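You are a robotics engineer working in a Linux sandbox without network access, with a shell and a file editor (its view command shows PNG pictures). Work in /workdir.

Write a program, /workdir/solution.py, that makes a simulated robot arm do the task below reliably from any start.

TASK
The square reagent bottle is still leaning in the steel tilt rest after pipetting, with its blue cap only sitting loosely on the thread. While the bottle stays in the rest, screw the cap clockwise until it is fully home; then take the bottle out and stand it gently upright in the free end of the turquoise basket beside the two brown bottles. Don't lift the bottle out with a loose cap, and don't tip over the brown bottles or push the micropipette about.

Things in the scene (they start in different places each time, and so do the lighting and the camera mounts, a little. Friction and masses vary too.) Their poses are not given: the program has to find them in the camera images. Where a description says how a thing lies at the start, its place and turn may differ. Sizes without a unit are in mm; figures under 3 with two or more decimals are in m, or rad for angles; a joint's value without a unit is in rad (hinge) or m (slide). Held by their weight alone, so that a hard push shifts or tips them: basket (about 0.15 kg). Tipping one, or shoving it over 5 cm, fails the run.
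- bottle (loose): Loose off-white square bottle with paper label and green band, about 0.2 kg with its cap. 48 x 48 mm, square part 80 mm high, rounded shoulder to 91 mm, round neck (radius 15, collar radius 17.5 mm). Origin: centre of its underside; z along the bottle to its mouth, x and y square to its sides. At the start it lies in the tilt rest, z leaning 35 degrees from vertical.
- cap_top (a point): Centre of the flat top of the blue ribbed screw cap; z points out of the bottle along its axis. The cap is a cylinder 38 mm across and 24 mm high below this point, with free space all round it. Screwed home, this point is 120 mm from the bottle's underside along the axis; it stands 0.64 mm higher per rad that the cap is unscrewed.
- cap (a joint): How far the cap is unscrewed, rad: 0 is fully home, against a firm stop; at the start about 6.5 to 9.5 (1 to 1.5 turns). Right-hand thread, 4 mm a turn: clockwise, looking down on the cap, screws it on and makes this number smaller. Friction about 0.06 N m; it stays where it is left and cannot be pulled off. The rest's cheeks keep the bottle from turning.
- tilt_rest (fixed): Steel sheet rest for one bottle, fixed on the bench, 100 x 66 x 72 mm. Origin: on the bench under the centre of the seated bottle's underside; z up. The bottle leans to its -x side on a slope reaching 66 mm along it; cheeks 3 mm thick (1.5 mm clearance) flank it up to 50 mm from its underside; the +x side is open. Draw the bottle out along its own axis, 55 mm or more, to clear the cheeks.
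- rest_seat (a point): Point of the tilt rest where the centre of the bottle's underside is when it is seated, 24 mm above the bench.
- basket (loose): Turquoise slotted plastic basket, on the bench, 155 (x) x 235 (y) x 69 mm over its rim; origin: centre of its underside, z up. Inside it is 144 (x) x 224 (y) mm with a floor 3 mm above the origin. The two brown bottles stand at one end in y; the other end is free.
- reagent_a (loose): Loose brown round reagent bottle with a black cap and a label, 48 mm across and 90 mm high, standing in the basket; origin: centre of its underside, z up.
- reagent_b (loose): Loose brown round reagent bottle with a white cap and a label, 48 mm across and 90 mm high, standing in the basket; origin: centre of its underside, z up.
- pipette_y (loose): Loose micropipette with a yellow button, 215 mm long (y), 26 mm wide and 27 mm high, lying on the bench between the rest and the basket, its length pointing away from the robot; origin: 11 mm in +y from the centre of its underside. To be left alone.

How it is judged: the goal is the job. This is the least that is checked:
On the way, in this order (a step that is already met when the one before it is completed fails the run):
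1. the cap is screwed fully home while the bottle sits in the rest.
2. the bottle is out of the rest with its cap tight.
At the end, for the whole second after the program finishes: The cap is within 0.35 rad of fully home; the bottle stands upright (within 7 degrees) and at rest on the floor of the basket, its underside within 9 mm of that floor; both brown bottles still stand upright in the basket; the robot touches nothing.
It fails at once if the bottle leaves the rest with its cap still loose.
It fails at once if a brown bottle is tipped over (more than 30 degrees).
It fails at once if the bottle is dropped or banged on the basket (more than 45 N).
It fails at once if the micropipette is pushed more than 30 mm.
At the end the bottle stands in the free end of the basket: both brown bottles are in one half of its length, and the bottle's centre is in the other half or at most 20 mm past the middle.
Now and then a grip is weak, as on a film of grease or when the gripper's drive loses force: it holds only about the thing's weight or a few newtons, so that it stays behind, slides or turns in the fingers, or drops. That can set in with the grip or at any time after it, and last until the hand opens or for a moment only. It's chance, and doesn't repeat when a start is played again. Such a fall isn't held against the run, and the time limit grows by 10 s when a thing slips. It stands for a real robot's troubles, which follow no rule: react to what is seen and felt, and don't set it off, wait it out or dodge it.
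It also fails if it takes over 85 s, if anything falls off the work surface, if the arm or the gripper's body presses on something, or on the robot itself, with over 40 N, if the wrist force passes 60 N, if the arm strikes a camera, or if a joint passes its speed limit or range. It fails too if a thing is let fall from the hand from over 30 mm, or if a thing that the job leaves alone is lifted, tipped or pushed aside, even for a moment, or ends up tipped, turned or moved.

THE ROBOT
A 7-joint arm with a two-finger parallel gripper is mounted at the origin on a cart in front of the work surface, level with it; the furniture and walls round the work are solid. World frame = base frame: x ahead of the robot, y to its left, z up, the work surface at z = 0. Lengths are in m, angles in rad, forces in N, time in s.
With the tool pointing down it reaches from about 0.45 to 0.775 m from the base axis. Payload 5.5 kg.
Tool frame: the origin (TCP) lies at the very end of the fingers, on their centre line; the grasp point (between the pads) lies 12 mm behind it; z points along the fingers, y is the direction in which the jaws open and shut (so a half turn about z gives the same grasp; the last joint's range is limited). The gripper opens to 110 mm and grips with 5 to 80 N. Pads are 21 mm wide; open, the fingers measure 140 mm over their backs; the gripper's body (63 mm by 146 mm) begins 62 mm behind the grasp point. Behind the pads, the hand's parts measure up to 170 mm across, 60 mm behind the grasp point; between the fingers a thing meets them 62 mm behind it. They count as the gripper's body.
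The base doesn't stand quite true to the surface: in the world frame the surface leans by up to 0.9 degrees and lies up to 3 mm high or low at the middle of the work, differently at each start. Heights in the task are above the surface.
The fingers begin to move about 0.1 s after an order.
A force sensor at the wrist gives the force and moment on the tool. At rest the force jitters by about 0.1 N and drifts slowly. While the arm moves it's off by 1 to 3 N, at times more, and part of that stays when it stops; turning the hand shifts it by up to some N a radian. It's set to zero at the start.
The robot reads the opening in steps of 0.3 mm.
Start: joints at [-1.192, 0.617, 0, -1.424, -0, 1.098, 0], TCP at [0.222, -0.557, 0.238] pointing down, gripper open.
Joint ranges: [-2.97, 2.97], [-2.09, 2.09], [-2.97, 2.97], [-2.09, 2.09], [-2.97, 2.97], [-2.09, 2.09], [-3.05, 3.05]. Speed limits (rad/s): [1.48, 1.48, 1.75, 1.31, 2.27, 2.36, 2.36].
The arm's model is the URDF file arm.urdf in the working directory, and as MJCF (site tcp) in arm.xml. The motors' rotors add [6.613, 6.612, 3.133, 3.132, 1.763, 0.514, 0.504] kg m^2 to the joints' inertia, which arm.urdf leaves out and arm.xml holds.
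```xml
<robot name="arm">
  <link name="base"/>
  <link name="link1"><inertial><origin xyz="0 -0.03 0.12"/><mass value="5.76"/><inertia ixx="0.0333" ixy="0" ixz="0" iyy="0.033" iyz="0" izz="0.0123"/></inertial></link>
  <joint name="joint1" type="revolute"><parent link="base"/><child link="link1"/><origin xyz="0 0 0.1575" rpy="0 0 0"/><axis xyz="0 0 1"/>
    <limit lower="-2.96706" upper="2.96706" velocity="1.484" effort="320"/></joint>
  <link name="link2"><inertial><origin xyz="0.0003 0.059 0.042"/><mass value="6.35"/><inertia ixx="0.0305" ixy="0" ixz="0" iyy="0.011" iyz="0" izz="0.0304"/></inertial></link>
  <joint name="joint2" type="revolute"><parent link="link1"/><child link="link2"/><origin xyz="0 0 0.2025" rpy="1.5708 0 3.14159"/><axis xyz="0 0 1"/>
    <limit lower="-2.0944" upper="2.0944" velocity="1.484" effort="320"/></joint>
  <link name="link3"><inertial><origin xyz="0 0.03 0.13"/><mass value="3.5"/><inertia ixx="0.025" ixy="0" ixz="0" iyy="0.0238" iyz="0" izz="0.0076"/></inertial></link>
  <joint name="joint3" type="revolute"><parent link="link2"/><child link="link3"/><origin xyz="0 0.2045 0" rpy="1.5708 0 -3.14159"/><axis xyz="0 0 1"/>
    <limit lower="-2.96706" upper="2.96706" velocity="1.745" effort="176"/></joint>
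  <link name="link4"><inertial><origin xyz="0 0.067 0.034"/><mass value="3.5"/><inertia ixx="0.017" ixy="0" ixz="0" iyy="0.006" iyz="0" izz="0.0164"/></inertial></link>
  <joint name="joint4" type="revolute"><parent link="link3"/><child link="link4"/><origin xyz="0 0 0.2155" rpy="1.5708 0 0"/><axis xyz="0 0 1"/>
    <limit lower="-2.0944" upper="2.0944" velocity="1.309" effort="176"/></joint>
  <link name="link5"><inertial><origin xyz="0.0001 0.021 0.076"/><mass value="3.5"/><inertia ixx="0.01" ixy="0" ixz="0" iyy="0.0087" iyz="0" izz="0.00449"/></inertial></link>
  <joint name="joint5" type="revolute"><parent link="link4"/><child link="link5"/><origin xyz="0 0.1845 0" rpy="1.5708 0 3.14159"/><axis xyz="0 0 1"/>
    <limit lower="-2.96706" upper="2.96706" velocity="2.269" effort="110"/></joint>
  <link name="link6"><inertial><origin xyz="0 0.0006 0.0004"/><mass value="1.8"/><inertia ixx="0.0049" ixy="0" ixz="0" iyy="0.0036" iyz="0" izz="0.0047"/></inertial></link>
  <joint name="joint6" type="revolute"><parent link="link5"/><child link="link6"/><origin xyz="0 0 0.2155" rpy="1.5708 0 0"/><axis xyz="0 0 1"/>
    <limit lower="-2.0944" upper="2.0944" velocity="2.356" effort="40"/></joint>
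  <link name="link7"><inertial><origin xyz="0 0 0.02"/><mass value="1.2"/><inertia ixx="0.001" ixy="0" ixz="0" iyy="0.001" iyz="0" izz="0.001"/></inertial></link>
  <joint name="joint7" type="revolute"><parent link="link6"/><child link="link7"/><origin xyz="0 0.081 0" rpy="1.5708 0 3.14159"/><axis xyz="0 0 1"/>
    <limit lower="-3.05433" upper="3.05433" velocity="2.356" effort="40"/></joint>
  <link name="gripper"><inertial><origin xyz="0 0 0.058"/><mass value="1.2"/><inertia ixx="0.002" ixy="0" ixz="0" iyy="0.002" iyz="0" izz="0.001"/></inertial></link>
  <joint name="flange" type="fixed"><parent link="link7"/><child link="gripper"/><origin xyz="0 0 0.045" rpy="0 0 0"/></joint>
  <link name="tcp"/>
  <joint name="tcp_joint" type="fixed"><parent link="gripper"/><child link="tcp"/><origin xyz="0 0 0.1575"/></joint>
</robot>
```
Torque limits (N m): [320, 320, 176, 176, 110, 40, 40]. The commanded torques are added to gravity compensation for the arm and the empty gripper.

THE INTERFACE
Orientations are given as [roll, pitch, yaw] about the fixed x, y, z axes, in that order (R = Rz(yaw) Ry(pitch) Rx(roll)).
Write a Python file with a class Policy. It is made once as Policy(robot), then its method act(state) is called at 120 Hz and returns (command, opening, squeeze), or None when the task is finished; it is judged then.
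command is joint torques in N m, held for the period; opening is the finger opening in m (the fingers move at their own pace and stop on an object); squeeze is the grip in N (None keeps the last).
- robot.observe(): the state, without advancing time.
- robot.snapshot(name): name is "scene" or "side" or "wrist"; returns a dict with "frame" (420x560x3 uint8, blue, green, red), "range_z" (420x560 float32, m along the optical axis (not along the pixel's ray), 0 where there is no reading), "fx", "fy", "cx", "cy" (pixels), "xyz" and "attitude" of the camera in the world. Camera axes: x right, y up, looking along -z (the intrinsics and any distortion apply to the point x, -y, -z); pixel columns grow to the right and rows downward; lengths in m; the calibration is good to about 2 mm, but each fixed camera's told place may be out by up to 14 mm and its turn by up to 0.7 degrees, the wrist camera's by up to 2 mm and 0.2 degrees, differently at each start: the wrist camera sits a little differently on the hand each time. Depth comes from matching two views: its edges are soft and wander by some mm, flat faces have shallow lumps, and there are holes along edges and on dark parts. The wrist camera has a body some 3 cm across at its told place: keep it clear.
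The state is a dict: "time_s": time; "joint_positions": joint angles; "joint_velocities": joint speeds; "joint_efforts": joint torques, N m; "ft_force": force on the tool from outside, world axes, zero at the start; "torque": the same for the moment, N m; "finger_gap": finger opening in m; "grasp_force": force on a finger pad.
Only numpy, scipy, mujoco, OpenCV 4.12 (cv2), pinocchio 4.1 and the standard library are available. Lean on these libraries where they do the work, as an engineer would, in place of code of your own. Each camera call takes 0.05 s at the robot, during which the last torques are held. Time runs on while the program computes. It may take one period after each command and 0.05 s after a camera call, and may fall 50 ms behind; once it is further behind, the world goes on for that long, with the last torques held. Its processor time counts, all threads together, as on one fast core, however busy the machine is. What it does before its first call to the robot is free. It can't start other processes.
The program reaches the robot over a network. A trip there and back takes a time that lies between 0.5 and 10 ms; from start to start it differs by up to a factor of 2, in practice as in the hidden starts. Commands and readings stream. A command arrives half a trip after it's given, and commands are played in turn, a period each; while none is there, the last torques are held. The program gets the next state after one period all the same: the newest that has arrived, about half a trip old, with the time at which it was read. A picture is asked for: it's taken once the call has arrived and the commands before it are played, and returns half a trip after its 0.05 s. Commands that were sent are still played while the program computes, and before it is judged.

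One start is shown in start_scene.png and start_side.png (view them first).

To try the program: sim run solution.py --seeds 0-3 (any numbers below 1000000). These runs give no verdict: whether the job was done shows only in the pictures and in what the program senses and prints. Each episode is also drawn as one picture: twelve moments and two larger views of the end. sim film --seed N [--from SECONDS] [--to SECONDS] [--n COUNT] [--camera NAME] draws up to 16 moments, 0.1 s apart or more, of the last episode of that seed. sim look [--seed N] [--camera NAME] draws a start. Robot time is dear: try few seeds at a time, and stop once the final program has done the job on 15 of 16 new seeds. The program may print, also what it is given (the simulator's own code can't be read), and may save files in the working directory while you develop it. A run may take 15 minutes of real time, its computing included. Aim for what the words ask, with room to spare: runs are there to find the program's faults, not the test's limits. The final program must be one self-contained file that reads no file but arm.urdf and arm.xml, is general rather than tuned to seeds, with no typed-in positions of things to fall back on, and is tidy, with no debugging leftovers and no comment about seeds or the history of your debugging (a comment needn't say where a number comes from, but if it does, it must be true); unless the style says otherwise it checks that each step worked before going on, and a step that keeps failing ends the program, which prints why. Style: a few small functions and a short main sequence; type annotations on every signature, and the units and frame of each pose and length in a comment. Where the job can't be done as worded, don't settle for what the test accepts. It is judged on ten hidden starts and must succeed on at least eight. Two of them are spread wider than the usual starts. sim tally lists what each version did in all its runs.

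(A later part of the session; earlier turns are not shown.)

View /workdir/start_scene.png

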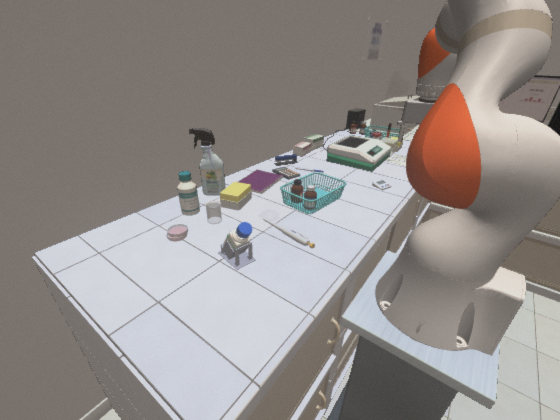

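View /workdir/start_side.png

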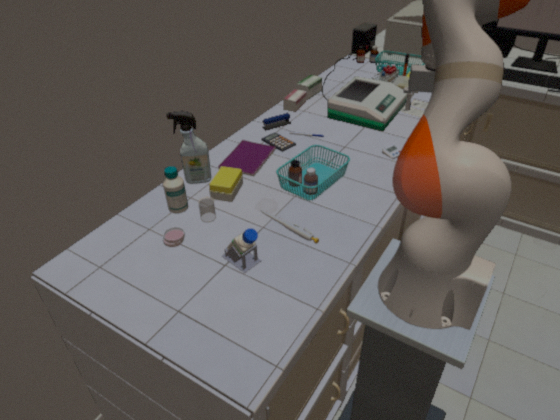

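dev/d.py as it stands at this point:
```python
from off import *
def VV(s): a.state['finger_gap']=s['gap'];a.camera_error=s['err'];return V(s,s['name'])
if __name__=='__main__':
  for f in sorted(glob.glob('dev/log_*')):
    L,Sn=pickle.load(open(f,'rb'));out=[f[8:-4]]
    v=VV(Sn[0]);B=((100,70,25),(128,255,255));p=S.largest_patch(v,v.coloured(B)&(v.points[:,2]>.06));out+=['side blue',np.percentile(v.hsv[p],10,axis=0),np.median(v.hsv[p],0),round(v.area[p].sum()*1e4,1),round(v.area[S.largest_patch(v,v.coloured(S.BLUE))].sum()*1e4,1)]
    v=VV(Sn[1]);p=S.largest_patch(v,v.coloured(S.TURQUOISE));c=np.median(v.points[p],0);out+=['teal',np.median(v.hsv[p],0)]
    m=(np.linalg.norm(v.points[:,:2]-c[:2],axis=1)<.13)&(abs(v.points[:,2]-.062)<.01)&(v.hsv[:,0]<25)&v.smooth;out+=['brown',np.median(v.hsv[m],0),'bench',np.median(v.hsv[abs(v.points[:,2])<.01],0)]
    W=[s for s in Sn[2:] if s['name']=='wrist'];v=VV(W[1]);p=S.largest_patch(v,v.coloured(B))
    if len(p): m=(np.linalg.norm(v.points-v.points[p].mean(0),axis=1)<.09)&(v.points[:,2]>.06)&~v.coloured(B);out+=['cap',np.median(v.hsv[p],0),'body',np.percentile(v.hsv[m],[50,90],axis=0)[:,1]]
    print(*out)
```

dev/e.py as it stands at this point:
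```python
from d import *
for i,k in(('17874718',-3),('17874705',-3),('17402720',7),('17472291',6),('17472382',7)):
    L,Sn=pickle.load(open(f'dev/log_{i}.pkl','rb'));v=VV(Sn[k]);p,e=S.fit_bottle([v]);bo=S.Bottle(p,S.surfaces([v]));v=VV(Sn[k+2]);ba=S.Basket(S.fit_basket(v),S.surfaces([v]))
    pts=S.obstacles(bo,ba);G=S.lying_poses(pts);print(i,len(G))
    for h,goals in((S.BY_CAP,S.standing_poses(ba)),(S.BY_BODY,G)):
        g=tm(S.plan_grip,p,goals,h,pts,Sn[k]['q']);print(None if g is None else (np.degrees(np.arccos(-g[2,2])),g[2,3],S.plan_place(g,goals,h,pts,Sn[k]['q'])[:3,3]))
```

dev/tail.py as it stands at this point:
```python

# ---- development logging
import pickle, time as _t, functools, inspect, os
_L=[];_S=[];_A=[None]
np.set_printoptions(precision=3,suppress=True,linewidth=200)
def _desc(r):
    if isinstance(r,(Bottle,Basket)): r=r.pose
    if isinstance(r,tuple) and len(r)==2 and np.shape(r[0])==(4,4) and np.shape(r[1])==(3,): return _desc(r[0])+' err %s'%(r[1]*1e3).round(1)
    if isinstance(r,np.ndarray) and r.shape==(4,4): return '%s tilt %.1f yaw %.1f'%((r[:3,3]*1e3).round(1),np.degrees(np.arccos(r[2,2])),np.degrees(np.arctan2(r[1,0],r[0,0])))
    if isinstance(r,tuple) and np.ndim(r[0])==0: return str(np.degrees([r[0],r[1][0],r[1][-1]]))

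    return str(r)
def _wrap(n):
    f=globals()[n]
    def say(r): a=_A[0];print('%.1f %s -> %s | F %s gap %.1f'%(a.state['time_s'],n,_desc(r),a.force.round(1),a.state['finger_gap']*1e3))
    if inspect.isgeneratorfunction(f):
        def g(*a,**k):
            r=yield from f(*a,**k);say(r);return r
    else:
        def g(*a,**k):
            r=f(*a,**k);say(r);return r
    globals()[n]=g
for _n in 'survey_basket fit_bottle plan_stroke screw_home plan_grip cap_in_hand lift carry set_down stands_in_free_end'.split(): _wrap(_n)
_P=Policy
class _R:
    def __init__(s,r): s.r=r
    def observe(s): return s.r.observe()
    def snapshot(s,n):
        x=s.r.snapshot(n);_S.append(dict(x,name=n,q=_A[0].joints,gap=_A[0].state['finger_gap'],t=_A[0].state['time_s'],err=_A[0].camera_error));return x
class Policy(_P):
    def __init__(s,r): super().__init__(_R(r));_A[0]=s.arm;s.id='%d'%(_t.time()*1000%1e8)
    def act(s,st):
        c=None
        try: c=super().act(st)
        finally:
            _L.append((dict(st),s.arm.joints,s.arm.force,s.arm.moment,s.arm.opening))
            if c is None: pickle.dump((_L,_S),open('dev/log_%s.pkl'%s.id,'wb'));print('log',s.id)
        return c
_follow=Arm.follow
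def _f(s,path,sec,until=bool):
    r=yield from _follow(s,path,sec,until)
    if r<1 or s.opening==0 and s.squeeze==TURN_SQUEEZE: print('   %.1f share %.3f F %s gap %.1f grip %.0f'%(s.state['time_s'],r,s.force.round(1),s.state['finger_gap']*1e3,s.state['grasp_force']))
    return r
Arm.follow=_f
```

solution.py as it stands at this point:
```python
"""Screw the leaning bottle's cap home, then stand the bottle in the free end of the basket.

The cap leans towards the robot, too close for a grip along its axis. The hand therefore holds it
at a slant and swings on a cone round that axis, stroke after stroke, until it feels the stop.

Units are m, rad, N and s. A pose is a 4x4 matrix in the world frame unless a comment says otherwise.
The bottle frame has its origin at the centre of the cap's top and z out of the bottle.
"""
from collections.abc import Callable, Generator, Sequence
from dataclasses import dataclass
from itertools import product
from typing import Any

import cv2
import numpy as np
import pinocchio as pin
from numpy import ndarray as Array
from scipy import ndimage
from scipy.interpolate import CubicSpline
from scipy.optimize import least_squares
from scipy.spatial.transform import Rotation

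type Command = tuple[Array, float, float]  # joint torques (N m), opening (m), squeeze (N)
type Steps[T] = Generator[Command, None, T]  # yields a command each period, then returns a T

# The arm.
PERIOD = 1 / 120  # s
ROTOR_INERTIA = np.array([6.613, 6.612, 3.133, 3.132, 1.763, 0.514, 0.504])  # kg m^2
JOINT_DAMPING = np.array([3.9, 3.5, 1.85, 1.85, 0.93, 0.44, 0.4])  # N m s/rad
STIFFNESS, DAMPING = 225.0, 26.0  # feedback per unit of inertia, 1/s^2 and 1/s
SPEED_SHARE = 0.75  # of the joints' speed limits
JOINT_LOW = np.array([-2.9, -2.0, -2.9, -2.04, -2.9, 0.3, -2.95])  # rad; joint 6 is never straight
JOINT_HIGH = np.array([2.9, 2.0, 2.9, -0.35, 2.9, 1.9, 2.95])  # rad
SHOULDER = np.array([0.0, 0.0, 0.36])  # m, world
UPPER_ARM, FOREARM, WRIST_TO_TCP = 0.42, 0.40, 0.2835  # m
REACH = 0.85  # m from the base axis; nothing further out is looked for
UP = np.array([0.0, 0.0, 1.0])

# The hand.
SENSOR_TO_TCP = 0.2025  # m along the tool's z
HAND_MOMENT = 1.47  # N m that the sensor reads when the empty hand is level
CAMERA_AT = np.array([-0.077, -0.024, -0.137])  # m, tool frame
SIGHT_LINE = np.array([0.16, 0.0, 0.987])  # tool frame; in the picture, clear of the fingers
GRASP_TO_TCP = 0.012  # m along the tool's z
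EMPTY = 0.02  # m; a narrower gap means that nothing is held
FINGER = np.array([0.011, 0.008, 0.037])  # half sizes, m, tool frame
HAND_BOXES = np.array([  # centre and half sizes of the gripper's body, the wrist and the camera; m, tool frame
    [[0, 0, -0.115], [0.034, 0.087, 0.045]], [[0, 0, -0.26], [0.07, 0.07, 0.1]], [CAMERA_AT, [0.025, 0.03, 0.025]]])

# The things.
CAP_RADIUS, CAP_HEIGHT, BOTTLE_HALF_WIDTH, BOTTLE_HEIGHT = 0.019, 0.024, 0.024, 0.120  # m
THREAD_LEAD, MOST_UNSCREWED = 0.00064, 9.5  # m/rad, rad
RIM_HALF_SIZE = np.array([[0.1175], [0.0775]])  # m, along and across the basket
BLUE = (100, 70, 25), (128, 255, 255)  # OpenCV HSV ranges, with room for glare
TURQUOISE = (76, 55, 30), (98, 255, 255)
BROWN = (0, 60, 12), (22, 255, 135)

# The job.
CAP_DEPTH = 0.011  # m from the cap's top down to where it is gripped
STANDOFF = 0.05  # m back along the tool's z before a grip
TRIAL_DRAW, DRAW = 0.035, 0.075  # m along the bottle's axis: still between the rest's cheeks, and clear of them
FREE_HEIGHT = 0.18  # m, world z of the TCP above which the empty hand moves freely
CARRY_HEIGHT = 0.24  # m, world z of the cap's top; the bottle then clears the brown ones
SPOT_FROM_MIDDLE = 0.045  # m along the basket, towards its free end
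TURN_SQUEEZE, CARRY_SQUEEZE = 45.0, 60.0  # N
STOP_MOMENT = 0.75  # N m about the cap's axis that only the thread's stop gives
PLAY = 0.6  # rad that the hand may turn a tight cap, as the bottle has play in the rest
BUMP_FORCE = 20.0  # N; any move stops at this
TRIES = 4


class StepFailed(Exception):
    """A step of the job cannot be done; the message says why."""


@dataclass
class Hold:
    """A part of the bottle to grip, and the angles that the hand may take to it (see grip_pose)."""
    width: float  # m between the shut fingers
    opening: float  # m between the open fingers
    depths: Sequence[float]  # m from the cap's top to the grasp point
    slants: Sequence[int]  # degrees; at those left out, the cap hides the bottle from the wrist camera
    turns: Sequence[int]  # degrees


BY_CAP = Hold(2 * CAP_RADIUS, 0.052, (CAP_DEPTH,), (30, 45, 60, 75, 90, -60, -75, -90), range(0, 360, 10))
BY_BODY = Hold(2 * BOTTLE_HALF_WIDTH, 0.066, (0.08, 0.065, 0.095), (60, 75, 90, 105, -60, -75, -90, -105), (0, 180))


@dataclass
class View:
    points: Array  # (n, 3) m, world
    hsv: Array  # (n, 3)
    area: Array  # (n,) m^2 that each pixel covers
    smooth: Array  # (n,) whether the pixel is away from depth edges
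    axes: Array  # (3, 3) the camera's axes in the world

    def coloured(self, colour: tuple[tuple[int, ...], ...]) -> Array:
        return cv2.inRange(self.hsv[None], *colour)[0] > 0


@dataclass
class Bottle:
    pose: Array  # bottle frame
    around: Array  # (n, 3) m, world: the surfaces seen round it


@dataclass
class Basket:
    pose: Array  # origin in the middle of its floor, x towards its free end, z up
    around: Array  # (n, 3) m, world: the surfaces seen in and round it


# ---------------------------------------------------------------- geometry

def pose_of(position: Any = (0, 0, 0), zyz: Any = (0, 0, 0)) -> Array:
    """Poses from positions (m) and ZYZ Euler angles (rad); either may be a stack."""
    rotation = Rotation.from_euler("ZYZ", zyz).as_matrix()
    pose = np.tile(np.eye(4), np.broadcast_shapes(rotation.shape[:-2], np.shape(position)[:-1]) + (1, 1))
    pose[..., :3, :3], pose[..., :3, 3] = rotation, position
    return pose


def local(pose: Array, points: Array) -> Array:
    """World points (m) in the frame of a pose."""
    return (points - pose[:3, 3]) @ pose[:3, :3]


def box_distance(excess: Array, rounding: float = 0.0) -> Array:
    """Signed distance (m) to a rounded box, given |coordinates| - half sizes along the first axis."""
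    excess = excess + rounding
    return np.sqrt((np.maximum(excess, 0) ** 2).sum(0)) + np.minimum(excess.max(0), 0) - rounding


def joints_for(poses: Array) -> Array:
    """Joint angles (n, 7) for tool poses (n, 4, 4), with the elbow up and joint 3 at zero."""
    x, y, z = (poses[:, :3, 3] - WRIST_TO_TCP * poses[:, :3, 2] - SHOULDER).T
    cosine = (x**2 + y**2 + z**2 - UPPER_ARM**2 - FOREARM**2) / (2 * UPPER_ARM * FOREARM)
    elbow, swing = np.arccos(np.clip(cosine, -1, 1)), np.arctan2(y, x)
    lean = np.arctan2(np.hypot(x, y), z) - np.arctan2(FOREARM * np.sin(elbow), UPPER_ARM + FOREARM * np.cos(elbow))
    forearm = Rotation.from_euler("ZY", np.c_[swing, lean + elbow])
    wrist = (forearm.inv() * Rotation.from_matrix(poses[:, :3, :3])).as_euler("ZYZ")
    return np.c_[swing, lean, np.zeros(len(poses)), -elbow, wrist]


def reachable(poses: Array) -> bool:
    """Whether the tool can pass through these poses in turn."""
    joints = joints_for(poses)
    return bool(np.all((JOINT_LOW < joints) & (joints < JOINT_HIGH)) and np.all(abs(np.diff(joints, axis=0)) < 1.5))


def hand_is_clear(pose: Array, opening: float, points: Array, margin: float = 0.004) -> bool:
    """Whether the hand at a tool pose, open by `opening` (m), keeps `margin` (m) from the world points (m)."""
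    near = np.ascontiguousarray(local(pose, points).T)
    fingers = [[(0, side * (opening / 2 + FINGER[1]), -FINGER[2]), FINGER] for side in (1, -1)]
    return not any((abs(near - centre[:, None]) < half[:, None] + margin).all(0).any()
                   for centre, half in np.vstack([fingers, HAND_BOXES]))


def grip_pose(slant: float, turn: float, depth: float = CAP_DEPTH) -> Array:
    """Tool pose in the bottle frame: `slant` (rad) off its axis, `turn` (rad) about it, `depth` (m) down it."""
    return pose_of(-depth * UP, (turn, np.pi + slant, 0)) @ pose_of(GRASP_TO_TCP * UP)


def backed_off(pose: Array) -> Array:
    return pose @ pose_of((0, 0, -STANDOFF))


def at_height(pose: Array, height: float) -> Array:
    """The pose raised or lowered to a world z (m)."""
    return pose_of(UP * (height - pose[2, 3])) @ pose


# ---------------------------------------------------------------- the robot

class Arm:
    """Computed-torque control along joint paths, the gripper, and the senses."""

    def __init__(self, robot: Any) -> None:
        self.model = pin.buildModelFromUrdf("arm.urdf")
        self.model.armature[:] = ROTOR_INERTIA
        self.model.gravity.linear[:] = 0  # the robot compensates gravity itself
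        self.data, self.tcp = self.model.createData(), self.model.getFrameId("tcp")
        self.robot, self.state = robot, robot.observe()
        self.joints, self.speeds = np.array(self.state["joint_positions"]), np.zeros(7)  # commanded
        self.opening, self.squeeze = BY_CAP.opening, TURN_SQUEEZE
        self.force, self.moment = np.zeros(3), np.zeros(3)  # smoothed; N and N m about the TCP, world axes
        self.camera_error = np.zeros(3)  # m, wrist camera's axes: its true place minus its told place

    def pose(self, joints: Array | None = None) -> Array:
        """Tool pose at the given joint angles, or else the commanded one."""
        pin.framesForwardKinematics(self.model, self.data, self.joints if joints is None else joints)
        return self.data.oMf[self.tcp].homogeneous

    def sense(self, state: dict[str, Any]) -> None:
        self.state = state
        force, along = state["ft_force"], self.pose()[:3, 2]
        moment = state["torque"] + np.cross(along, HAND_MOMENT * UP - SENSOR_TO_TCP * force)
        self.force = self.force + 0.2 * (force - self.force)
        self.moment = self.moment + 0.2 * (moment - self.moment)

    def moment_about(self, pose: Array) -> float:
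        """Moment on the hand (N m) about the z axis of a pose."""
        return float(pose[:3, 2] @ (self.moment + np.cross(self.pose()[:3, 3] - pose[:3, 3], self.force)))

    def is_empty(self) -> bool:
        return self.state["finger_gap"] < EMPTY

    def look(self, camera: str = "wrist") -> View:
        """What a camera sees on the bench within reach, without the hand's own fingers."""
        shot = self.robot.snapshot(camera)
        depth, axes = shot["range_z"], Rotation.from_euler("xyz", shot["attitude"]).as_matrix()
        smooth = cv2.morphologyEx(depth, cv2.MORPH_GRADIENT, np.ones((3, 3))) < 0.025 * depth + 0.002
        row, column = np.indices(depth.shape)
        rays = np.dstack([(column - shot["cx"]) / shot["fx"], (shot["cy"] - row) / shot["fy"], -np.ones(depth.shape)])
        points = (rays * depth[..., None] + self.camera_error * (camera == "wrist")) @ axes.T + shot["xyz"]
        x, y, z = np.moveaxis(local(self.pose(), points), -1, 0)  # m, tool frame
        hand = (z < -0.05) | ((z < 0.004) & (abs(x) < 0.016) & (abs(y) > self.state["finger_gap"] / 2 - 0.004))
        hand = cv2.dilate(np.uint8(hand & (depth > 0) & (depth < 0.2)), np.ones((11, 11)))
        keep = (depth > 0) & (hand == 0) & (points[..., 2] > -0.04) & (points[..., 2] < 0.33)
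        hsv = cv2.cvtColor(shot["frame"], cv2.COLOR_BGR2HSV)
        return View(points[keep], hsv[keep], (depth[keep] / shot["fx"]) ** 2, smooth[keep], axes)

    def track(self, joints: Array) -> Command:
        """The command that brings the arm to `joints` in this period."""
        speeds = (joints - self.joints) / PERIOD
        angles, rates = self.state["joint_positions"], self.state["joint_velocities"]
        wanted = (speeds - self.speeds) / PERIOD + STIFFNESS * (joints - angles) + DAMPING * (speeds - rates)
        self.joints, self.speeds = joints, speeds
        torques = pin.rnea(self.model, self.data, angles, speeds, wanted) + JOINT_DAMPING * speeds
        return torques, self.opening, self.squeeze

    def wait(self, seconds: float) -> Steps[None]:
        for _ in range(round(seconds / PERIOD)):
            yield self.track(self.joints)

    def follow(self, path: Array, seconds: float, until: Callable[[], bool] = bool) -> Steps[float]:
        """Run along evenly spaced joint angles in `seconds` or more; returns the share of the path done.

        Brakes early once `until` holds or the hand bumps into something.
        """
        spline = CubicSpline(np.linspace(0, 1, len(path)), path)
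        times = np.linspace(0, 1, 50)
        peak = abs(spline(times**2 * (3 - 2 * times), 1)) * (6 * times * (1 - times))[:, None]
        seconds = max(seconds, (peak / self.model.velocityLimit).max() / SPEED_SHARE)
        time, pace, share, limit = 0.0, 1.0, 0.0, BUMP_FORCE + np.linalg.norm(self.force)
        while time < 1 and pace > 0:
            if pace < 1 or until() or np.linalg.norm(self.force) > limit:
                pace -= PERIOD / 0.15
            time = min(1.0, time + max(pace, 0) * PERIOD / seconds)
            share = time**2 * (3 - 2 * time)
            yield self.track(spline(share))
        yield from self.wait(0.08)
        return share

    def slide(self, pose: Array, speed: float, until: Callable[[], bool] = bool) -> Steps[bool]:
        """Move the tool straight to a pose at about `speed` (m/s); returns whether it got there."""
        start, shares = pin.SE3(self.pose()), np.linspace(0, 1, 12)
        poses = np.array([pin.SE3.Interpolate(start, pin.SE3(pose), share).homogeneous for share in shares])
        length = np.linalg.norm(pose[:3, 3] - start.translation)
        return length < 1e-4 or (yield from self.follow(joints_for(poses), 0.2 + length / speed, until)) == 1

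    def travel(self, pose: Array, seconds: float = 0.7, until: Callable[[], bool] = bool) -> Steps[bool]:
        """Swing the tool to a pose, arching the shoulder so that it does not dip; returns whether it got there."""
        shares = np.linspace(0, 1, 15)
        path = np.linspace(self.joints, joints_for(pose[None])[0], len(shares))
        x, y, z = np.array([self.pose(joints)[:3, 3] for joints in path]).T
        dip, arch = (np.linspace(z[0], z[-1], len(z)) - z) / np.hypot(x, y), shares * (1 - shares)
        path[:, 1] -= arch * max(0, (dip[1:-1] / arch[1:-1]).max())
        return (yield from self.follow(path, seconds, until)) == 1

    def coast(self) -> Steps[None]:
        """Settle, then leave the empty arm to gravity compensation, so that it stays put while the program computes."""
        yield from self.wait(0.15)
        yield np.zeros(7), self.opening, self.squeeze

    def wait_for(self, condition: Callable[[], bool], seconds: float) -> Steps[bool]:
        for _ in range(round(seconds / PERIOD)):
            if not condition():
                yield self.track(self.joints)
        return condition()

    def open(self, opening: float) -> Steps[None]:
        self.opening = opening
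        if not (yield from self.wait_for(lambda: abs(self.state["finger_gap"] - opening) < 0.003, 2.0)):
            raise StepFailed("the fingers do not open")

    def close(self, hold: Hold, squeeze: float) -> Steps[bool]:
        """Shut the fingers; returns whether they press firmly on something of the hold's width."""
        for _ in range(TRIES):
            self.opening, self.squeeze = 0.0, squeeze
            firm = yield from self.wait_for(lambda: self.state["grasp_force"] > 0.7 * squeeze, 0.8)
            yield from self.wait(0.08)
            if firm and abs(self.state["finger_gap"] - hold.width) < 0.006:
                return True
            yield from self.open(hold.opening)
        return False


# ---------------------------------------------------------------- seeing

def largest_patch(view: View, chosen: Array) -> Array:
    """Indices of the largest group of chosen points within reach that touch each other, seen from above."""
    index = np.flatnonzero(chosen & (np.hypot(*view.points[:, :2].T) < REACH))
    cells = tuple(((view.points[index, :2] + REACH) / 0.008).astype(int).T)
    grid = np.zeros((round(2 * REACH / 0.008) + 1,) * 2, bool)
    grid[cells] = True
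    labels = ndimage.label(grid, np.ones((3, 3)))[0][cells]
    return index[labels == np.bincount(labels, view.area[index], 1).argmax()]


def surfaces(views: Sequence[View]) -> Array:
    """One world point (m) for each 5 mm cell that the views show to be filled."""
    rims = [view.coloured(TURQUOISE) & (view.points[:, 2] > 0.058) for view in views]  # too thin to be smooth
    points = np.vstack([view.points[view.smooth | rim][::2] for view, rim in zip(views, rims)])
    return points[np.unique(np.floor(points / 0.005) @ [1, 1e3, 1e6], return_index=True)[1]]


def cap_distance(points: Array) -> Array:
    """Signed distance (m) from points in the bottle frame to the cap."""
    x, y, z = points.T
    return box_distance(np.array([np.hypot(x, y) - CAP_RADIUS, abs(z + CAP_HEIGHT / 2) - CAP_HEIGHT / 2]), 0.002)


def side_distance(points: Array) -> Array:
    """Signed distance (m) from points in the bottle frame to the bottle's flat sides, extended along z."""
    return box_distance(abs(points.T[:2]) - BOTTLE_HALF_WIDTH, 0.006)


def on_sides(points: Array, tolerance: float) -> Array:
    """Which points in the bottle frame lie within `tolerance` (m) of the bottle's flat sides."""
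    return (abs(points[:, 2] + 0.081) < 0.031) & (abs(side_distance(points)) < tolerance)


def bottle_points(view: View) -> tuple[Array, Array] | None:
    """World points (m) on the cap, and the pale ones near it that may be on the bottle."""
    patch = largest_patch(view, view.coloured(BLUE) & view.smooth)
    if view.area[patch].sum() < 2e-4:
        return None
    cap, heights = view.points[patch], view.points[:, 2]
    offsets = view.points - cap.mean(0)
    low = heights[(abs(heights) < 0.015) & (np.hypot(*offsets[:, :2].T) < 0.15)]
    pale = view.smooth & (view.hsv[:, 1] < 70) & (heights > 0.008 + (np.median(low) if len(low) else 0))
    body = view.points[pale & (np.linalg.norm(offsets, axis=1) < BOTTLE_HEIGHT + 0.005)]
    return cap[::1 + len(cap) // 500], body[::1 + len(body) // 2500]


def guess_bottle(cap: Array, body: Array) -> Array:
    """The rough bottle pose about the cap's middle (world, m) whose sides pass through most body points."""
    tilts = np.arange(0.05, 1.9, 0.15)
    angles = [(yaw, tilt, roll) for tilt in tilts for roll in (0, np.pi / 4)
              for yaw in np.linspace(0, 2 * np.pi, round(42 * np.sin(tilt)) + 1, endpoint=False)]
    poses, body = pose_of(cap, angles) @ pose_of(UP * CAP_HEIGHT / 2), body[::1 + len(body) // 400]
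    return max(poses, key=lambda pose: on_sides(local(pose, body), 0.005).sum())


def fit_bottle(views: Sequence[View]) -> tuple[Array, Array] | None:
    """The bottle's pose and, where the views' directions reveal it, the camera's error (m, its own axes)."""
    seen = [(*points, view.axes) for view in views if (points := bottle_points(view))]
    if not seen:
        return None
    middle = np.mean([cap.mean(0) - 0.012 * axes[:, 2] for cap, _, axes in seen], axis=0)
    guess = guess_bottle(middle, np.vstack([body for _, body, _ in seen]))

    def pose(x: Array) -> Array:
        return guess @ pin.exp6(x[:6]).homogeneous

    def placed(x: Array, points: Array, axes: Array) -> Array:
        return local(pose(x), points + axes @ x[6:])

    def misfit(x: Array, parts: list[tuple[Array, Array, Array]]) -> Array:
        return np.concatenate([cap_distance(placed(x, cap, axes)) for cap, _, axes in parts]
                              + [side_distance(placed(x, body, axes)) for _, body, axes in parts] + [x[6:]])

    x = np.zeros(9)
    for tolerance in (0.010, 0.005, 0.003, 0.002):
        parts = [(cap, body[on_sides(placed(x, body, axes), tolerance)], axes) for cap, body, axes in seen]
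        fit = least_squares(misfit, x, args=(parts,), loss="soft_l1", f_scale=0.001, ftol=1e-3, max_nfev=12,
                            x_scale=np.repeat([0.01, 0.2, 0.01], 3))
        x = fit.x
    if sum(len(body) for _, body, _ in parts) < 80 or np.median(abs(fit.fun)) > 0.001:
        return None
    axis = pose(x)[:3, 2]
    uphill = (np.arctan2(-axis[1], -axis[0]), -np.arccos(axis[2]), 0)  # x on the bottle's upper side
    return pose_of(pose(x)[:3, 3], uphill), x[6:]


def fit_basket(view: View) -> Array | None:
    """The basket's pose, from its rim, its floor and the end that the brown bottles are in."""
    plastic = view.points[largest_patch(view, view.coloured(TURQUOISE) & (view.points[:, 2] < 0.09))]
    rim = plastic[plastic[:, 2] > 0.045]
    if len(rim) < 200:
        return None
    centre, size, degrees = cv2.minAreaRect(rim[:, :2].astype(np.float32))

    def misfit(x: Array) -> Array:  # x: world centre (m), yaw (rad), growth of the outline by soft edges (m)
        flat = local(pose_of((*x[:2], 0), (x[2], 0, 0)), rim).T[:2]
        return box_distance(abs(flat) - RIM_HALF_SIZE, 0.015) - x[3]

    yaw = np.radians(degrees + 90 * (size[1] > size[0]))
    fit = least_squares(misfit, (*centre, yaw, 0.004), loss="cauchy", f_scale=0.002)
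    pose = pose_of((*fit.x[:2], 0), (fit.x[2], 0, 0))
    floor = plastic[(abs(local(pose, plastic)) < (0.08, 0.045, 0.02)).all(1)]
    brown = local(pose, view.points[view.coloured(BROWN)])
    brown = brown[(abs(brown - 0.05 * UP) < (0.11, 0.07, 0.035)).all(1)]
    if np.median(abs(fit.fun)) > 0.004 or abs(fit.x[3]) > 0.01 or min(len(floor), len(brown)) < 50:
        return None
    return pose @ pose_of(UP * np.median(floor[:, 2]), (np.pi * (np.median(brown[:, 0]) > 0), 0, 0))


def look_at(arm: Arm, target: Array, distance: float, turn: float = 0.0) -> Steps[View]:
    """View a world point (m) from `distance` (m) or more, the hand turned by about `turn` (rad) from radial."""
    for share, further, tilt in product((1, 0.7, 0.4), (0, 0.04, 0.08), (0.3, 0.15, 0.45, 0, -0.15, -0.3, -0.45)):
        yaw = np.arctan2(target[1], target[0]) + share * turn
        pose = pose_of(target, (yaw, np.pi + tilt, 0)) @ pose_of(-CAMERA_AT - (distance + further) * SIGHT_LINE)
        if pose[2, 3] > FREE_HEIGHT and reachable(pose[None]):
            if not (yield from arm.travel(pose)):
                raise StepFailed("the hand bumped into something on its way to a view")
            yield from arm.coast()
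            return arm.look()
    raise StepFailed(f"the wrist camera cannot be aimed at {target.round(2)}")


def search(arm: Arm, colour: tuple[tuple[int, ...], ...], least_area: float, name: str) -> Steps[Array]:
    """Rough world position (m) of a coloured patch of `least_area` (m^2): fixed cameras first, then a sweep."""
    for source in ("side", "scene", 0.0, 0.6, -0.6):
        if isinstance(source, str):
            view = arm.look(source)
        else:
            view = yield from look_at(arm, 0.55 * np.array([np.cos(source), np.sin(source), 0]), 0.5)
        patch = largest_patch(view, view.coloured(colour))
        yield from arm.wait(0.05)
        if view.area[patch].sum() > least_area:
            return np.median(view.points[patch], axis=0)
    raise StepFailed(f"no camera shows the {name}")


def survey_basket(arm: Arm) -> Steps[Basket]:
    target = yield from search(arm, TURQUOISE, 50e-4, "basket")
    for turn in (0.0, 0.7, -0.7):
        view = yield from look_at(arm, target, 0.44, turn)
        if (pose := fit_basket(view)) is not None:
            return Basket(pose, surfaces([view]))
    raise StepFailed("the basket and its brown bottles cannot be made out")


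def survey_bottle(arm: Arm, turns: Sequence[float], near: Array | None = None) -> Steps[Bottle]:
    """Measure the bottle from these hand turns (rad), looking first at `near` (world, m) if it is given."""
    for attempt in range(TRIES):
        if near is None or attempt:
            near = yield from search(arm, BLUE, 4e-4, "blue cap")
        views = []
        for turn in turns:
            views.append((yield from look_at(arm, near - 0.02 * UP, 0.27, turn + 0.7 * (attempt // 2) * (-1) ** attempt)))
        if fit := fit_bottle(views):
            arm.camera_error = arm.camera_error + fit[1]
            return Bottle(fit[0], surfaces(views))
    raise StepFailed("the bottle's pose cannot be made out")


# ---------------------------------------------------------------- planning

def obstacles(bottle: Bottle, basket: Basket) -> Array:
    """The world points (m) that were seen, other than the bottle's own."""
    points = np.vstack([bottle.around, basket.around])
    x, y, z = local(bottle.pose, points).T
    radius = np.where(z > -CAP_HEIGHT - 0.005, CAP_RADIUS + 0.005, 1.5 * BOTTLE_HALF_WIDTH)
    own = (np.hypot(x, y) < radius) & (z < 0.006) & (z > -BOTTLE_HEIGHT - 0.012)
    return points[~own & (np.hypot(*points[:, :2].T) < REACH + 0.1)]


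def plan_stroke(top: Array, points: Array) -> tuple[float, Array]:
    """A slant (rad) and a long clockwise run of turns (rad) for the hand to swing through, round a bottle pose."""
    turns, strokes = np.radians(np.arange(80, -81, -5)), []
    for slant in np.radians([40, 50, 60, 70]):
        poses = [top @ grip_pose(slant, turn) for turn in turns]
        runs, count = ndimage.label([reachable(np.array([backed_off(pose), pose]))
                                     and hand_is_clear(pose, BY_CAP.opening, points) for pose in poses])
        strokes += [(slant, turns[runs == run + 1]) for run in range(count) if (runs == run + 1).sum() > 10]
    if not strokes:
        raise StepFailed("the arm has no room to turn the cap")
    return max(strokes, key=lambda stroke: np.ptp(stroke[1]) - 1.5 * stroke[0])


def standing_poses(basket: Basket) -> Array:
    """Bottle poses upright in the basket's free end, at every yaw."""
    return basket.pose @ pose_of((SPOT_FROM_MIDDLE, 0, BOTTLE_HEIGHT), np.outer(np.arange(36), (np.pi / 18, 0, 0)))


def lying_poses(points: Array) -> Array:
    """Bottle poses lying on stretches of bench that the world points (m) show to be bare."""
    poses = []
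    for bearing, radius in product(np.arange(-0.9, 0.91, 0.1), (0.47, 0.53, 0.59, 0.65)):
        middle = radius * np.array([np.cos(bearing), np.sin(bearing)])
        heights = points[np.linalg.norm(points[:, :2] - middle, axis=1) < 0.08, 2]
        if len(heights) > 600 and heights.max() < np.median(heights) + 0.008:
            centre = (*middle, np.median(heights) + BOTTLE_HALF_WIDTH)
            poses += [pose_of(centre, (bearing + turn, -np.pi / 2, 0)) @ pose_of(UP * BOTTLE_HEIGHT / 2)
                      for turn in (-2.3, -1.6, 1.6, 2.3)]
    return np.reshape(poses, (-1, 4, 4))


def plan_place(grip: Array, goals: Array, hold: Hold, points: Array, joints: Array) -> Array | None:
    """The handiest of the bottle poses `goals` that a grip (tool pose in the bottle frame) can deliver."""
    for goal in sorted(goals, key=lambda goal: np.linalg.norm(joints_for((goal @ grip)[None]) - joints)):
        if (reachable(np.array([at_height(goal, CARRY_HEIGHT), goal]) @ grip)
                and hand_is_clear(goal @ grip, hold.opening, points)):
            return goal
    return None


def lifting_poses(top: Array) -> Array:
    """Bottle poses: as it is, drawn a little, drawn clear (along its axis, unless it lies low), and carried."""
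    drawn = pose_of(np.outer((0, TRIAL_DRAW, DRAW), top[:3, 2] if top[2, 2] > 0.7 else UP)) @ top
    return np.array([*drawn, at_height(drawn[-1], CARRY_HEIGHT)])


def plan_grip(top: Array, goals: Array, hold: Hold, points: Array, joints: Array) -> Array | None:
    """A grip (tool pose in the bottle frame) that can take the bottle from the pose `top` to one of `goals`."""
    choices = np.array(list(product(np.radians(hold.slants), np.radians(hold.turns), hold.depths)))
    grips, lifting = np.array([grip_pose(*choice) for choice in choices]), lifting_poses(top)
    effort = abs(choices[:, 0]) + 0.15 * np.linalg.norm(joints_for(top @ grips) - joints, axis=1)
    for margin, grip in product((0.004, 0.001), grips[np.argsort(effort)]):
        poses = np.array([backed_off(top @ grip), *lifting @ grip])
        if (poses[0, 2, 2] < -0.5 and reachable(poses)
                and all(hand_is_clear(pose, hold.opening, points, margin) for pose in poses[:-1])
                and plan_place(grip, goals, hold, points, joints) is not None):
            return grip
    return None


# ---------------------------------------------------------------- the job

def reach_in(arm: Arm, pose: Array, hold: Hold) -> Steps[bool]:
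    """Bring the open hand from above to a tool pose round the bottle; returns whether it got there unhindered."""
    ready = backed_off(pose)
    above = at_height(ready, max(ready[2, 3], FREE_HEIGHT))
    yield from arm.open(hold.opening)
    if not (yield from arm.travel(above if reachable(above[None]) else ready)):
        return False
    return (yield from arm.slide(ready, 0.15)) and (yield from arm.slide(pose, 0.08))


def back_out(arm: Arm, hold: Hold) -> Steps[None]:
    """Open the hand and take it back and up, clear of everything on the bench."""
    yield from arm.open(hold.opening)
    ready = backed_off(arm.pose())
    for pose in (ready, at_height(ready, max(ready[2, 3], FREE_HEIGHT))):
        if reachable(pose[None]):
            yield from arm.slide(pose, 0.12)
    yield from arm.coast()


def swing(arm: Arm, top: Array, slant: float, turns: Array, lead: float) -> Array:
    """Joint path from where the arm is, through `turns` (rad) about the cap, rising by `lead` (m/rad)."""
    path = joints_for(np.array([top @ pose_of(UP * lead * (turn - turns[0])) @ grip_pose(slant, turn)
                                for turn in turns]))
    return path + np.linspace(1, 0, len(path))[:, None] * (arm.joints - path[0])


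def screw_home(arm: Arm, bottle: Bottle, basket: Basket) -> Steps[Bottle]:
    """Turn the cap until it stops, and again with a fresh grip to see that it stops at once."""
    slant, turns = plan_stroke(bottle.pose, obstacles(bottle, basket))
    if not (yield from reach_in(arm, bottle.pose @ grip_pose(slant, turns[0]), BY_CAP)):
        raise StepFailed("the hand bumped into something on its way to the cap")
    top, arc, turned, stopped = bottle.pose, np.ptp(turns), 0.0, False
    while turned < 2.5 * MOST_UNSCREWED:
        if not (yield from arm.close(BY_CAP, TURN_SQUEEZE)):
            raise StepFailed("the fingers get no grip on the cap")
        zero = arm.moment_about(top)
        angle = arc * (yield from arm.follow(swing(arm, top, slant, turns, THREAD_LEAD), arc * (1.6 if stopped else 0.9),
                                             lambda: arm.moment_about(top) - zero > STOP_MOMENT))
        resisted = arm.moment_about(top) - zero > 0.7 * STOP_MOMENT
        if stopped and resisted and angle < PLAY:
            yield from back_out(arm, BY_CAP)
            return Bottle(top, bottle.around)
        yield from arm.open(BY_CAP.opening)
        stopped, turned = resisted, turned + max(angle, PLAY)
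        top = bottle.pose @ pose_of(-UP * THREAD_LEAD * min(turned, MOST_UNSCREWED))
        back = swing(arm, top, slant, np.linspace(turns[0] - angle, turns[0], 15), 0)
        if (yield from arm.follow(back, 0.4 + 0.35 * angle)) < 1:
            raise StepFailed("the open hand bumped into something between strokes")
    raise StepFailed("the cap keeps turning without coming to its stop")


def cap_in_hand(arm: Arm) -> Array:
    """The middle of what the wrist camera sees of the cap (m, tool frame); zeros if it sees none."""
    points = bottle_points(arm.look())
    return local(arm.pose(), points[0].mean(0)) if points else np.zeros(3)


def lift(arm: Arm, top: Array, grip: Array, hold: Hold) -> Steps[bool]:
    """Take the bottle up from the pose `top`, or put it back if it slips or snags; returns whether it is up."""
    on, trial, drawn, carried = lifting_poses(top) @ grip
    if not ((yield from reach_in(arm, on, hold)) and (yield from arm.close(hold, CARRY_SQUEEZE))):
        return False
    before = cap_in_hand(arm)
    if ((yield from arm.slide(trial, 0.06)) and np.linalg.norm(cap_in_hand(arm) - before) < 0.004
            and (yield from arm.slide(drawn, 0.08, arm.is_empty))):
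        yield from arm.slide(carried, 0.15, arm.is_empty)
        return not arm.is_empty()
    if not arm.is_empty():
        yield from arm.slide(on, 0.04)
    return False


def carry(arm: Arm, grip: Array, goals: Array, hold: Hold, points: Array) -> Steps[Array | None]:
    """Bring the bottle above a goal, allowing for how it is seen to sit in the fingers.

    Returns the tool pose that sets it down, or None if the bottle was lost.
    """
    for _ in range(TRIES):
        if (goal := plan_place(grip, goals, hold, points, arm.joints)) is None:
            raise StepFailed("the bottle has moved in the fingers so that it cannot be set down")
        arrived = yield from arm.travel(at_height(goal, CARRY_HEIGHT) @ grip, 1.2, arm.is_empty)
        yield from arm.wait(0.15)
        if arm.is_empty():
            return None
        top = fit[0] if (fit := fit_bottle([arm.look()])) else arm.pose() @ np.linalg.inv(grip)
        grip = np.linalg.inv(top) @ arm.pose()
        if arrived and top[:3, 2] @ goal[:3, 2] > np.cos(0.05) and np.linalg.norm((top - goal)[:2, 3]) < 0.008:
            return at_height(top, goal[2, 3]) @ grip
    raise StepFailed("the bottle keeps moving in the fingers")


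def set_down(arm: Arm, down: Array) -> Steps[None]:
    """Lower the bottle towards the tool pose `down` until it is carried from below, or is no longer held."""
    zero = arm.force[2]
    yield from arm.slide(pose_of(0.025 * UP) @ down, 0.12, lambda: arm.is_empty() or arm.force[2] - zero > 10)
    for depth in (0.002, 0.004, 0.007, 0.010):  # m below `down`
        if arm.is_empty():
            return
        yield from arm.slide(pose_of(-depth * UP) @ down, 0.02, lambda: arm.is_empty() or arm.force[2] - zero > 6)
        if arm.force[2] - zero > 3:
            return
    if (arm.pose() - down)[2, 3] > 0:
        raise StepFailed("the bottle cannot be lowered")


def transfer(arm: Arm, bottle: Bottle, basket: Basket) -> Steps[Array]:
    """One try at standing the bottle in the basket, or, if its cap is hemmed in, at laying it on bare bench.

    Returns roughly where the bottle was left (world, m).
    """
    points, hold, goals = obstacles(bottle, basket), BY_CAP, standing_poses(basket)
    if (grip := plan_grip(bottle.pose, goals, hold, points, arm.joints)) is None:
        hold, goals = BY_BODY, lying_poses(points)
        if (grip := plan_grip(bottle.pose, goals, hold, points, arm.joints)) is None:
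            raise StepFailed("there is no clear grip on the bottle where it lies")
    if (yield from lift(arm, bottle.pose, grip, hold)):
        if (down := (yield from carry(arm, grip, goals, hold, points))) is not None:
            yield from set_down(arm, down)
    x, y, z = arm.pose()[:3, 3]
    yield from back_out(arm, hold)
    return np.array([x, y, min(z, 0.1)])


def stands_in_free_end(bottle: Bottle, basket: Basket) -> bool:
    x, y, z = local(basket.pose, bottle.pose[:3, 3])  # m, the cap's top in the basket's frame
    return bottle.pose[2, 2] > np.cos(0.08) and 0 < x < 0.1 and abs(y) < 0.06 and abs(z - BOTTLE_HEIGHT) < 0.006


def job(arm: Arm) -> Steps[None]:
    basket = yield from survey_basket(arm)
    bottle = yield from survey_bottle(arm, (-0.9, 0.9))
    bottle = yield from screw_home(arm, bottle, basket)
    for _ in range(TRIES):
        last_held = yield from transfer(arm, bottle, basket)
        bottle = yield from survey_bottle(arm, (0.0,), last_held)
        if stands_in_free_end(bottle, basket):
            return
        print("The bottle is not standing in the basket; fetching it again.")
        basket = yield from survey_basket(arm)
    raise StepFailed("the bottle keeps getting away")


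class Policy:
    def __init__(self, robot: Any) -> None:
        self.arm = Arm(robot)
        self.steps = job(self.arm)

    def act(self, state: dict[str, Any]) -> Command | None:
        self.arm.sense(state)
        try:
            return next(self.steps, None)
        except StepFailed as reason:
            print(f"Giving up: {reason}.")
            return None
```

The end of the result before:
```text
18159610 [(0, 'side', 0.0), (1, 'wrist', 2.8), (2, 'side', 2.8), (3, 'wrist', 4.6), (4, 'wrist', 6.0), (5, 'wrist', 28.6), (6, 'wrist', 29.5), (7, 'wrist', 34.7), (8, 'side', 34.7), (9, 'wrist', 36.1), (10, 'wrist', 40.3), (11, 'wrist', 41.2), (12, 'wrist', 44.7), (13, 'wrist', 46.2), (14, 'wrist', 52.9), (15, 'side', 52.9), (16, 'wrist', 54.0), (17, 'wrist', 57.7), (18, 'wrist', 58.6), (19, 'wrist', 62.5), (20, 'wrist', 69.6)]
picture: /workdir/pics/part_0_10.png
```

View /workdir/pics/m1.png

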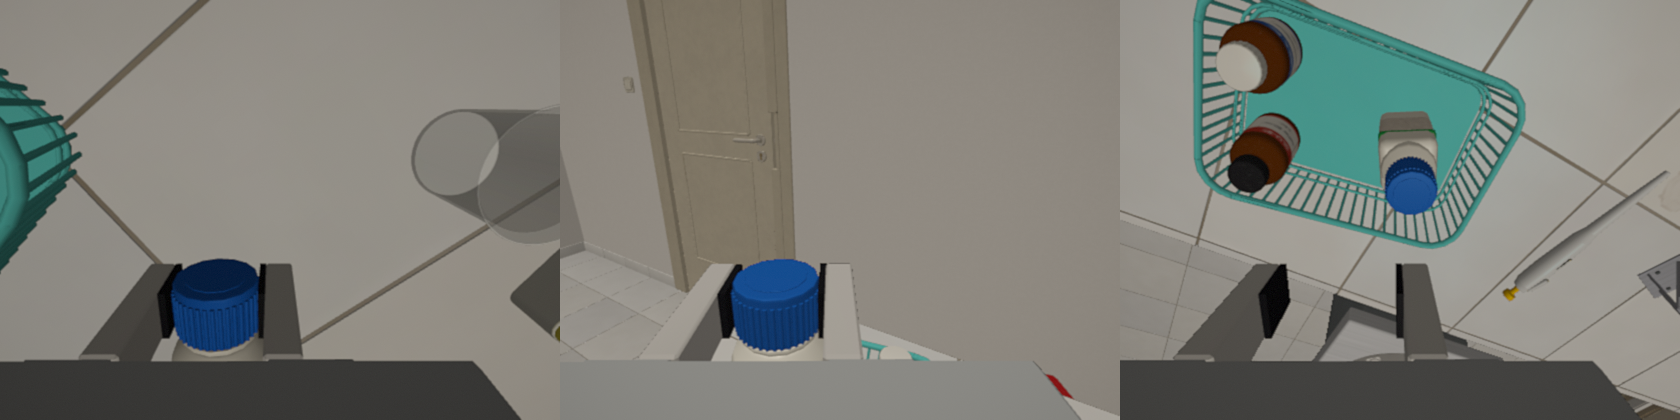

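```bash
cd /workdir; python - <<'E'
s=open('solution.py').read()
def rep(a,b,n=1):
    global s
    assert s.count(a)==n,(a,s.count(a));s=s.replace(a,b)
rep('''def fit_bottle(views: Sequence[View]) -> tuple[Array, Array] | None:
    """The bottle's pose and, where the views' directions reveal it, the camera's error (m, its own axes)."""''','''def fit_bottle(views: Sequence[View], expected: Array | None = None) -> tuple[Array, Array] | None:
    """The bottle's pose and, where the views' directions reveal it, the camera's error (m, its own axes).

    Given an `expected` pose to start from, the cap alone is enough.
    """''')
rep("    guess = guess_bottle(middle, np.vstack([body for _, body, _ in seen]))","    guess = guess_bottle(middle, np.vstack([body for _, body, _ in seen])) if expected is None else expected")
rep("if sum(len(body) for _, body, _ in parts) < 80 or np","if (expected is None and sum(len(body) for _, body, _ in parts) < 80) or np")
rep('''        top = fit[0] if (fit := fit_bottle([arm.look()])) else arm.pose() @ np.linalg.inv(grip)
        grip = np.linalg.inv(top) @ arm.pose()
''','''        views = [arm.look()]
        if not (fit := fit_bottle(views) or fit_bottle(views, arm.pose() @ np.linalg.inv(grip))):
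            continue
        top, grip = fit[0], np.linalg.inv(fit[0]) @ arm.pose()
''')
rep('raise StepFailed("the bottle keeps moving in the fingers")','raise StepFailed("the bottle is not seen to hang as it should above its goal")')
rep("# degrees; at those left out, the cap hides the bottle from the wrist camera","# degrees; positive ones turn the bottle's side towards the wrist camera")
rep("(30, 45, 60, 75, 90, -60, -75, -90)","(30, 45, 60, 75, 90, -45, -60, -75, -90)")
rep("effort = abs(choices[:, 0]) + 0.15 * np.linalg.norm(joints_for(top @ grips) - joints, axis=1)","slants, moves = choices[:, 0], np.linalg.norm(joints_for(top @ grips) - joints, axis=1)\n    effort = abs(slants) + 0.3 * (slants < 0) + 0.15 * moves")
rep('''show to be bare."""''','''show to be bare, with room by the cap."""''')
rep("    return np.reshape(poses, (-1, 4, 4))","    roomy = [pose for pose in poses if hand_is_clear(pose @ grip_pose(np.pi / 4, 0), BY_CAP.opening + 0.02, points)]\n    return np.reshape(roomy, (-1, 4, 4))")
rep("Callable[[], bool] = bool","Callable[[], bool] = never",3)
rep("class Arm:\n","def never() -> bool:\n    return False\n\n\nclass Arm:\n")
rep('''    slant, turns = plan_stroke(bottle.pose''','''    if abs(np.arccos(bottle.pose[2, 2]) - REST_TILT) > 0.1:
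        raise StepFailed("the bottle does not lean as it would in its rest")
    slant, turns = plan_stroke(bottle.pose''')
rep("RIM_HALF_SIZE = ","REST_TILT = np.radians(35)  # rad from the vertical\nRIM_HALF_SIZE = ")
open('solution.py','w').write(s)
E
sed -i 's/def _f(s,path,sec,until=bool)/def _f(s,path,sec,until=never)/' dev/tail.py
cat > dev/h.py <<'E'
from d import *
for i,k in(('18159610',19),('17472382',10),('17472382',12)):
    L,Sn=pickle.load(open(f'dev/log_{i}.pkl','rb'));v=VV(Sn[k]);c=(a.pose()@[0,0,-.012,1])[:3];print(S.fit_bottle([v]))
    for ang in(0,.3,-.3,.65,-.65):
        ex=S.pose_of(c)@np.block([[Rot.from_rotvec(ang*a.pose()[:3,1]).as_matrix(),np.zeros((3,1))],[np.array([[0,0,0,1]])]])@S.pose_of((0,0,.011))
        f=tm(S.fit_bottle,[v],ex);print(i,ang,f and (f[0][:3,3]*1e3,np.degrees(np.arccos(f[0][2,2]))))
E
OMP_NUM_THREADS=1 python dev/h.py;OMP_NUM_THREADS=1 python dev/e.py
```

```text
None
  [fit_bottle 0.03]18159610 0 (array([454.931, 237.044, 239.94 ]), np.float64(0.16890421888297927))
  [fit_bottle 0.03]18159610 0.3 (array([454.931, 237.044, 239.94 ]), np.float64(0.16843110087780394))
  [fit_bottle 0.03]18159610 -0.3 (array([454.931, 237.044, 239.94 ]), np.float64(0.1690717169374131))
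  [fit_bottle 0.03]18159610 0.65 (array([454.933, 237.045, 239.94 ]), np.float64(0.17353211421784026))
  [fit_bottle 0.03]18159610 -0.65 (array([454.93 , 237.044, 239.94 ]), np.float64(0.1693423270435653))
None
  [fit_bottle 0.04]17472382 0 (array([451.096, 235.671, 239.737]), np.float64(0.8057666693114705))
  [fit_bottle 0.05]17472382 0.3 (array([447.189, 230.345, 239.622]), np.float64(1.7939888639122759))
  [fit_bottle 0.05]17472382 -0.3 (array([447.497, 235.875, 239.706]), np.float64(1.0380606614714827))
  [fit_bottle 0.05]17472382 0.65 (array([447.266, 230.374, 239.625]), np.float64(1.720883122307588))
  [fit_bottle 0.05]17472382 -0.65 (array([447.075, 230.343, 239.62 ]), np.float64(1.8247456021473665))
None
  [fit_bottle 0.04]17472382 0 (array([451.171, 236.008, 239.724]), np.float64(0.5187505209609953))
  [fit_bottle 0.05]17472382 0.3 (array([449.864, 232.029, 239.673]), np.float64(0.9128287618308922))
  [fit_bottle 0.04]17472382 -0.3 (array([448.193, 236.203, 239.707]), np.float64(0.7959633979912637))
  [fit_bottle 0.05]17472382 0.65 (array([444.214, 231.573, 239.591]), np.float64(1.6037302029925071))
  [fit_bottle 0.03]17472382 -0.65 (array([448.193, 236.204, 239.707]), np.float64(0.7958075119213791))
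17874718 59
  [plan_grip 0.17]None
  [plan_grip 0.04](np.float64(89.99999999999999), np.float64(-0.095), array([0.504, 0.418, 0.024]))
17874705 42
  [plan_grip 0.20]None
  [plan_grip 0.04](np.float64(75.0), np.float64(-0.08310582854123025), array([0.358, 0.548, 0.029]))
17402720 63
  [plan_grip 0.15]None
  [plan_grip 0.04](np.float64(75.0), np.float64(-0.08310582854123025), array([0.643, 0.125, 0.024]))
17472291 106
  [plan_grip 0.43]None
  [plan_grip 0.03](np.float64(59.999999999999986), np.float64(-0.08600000000000001), array([0.643, 0.125, 0.024]))
17472382 42
  [plan_grip 0.07](np.float64(29.99999999999998), np.float64(-0.021392304845413265), array([0.449, 0.235, 0.126]))
  [plan_grip 0.02](np.float64(59.999999999999986), np.float64(-0.07100000000000001), array([ 0.654, -0.005,  0.024]))
```

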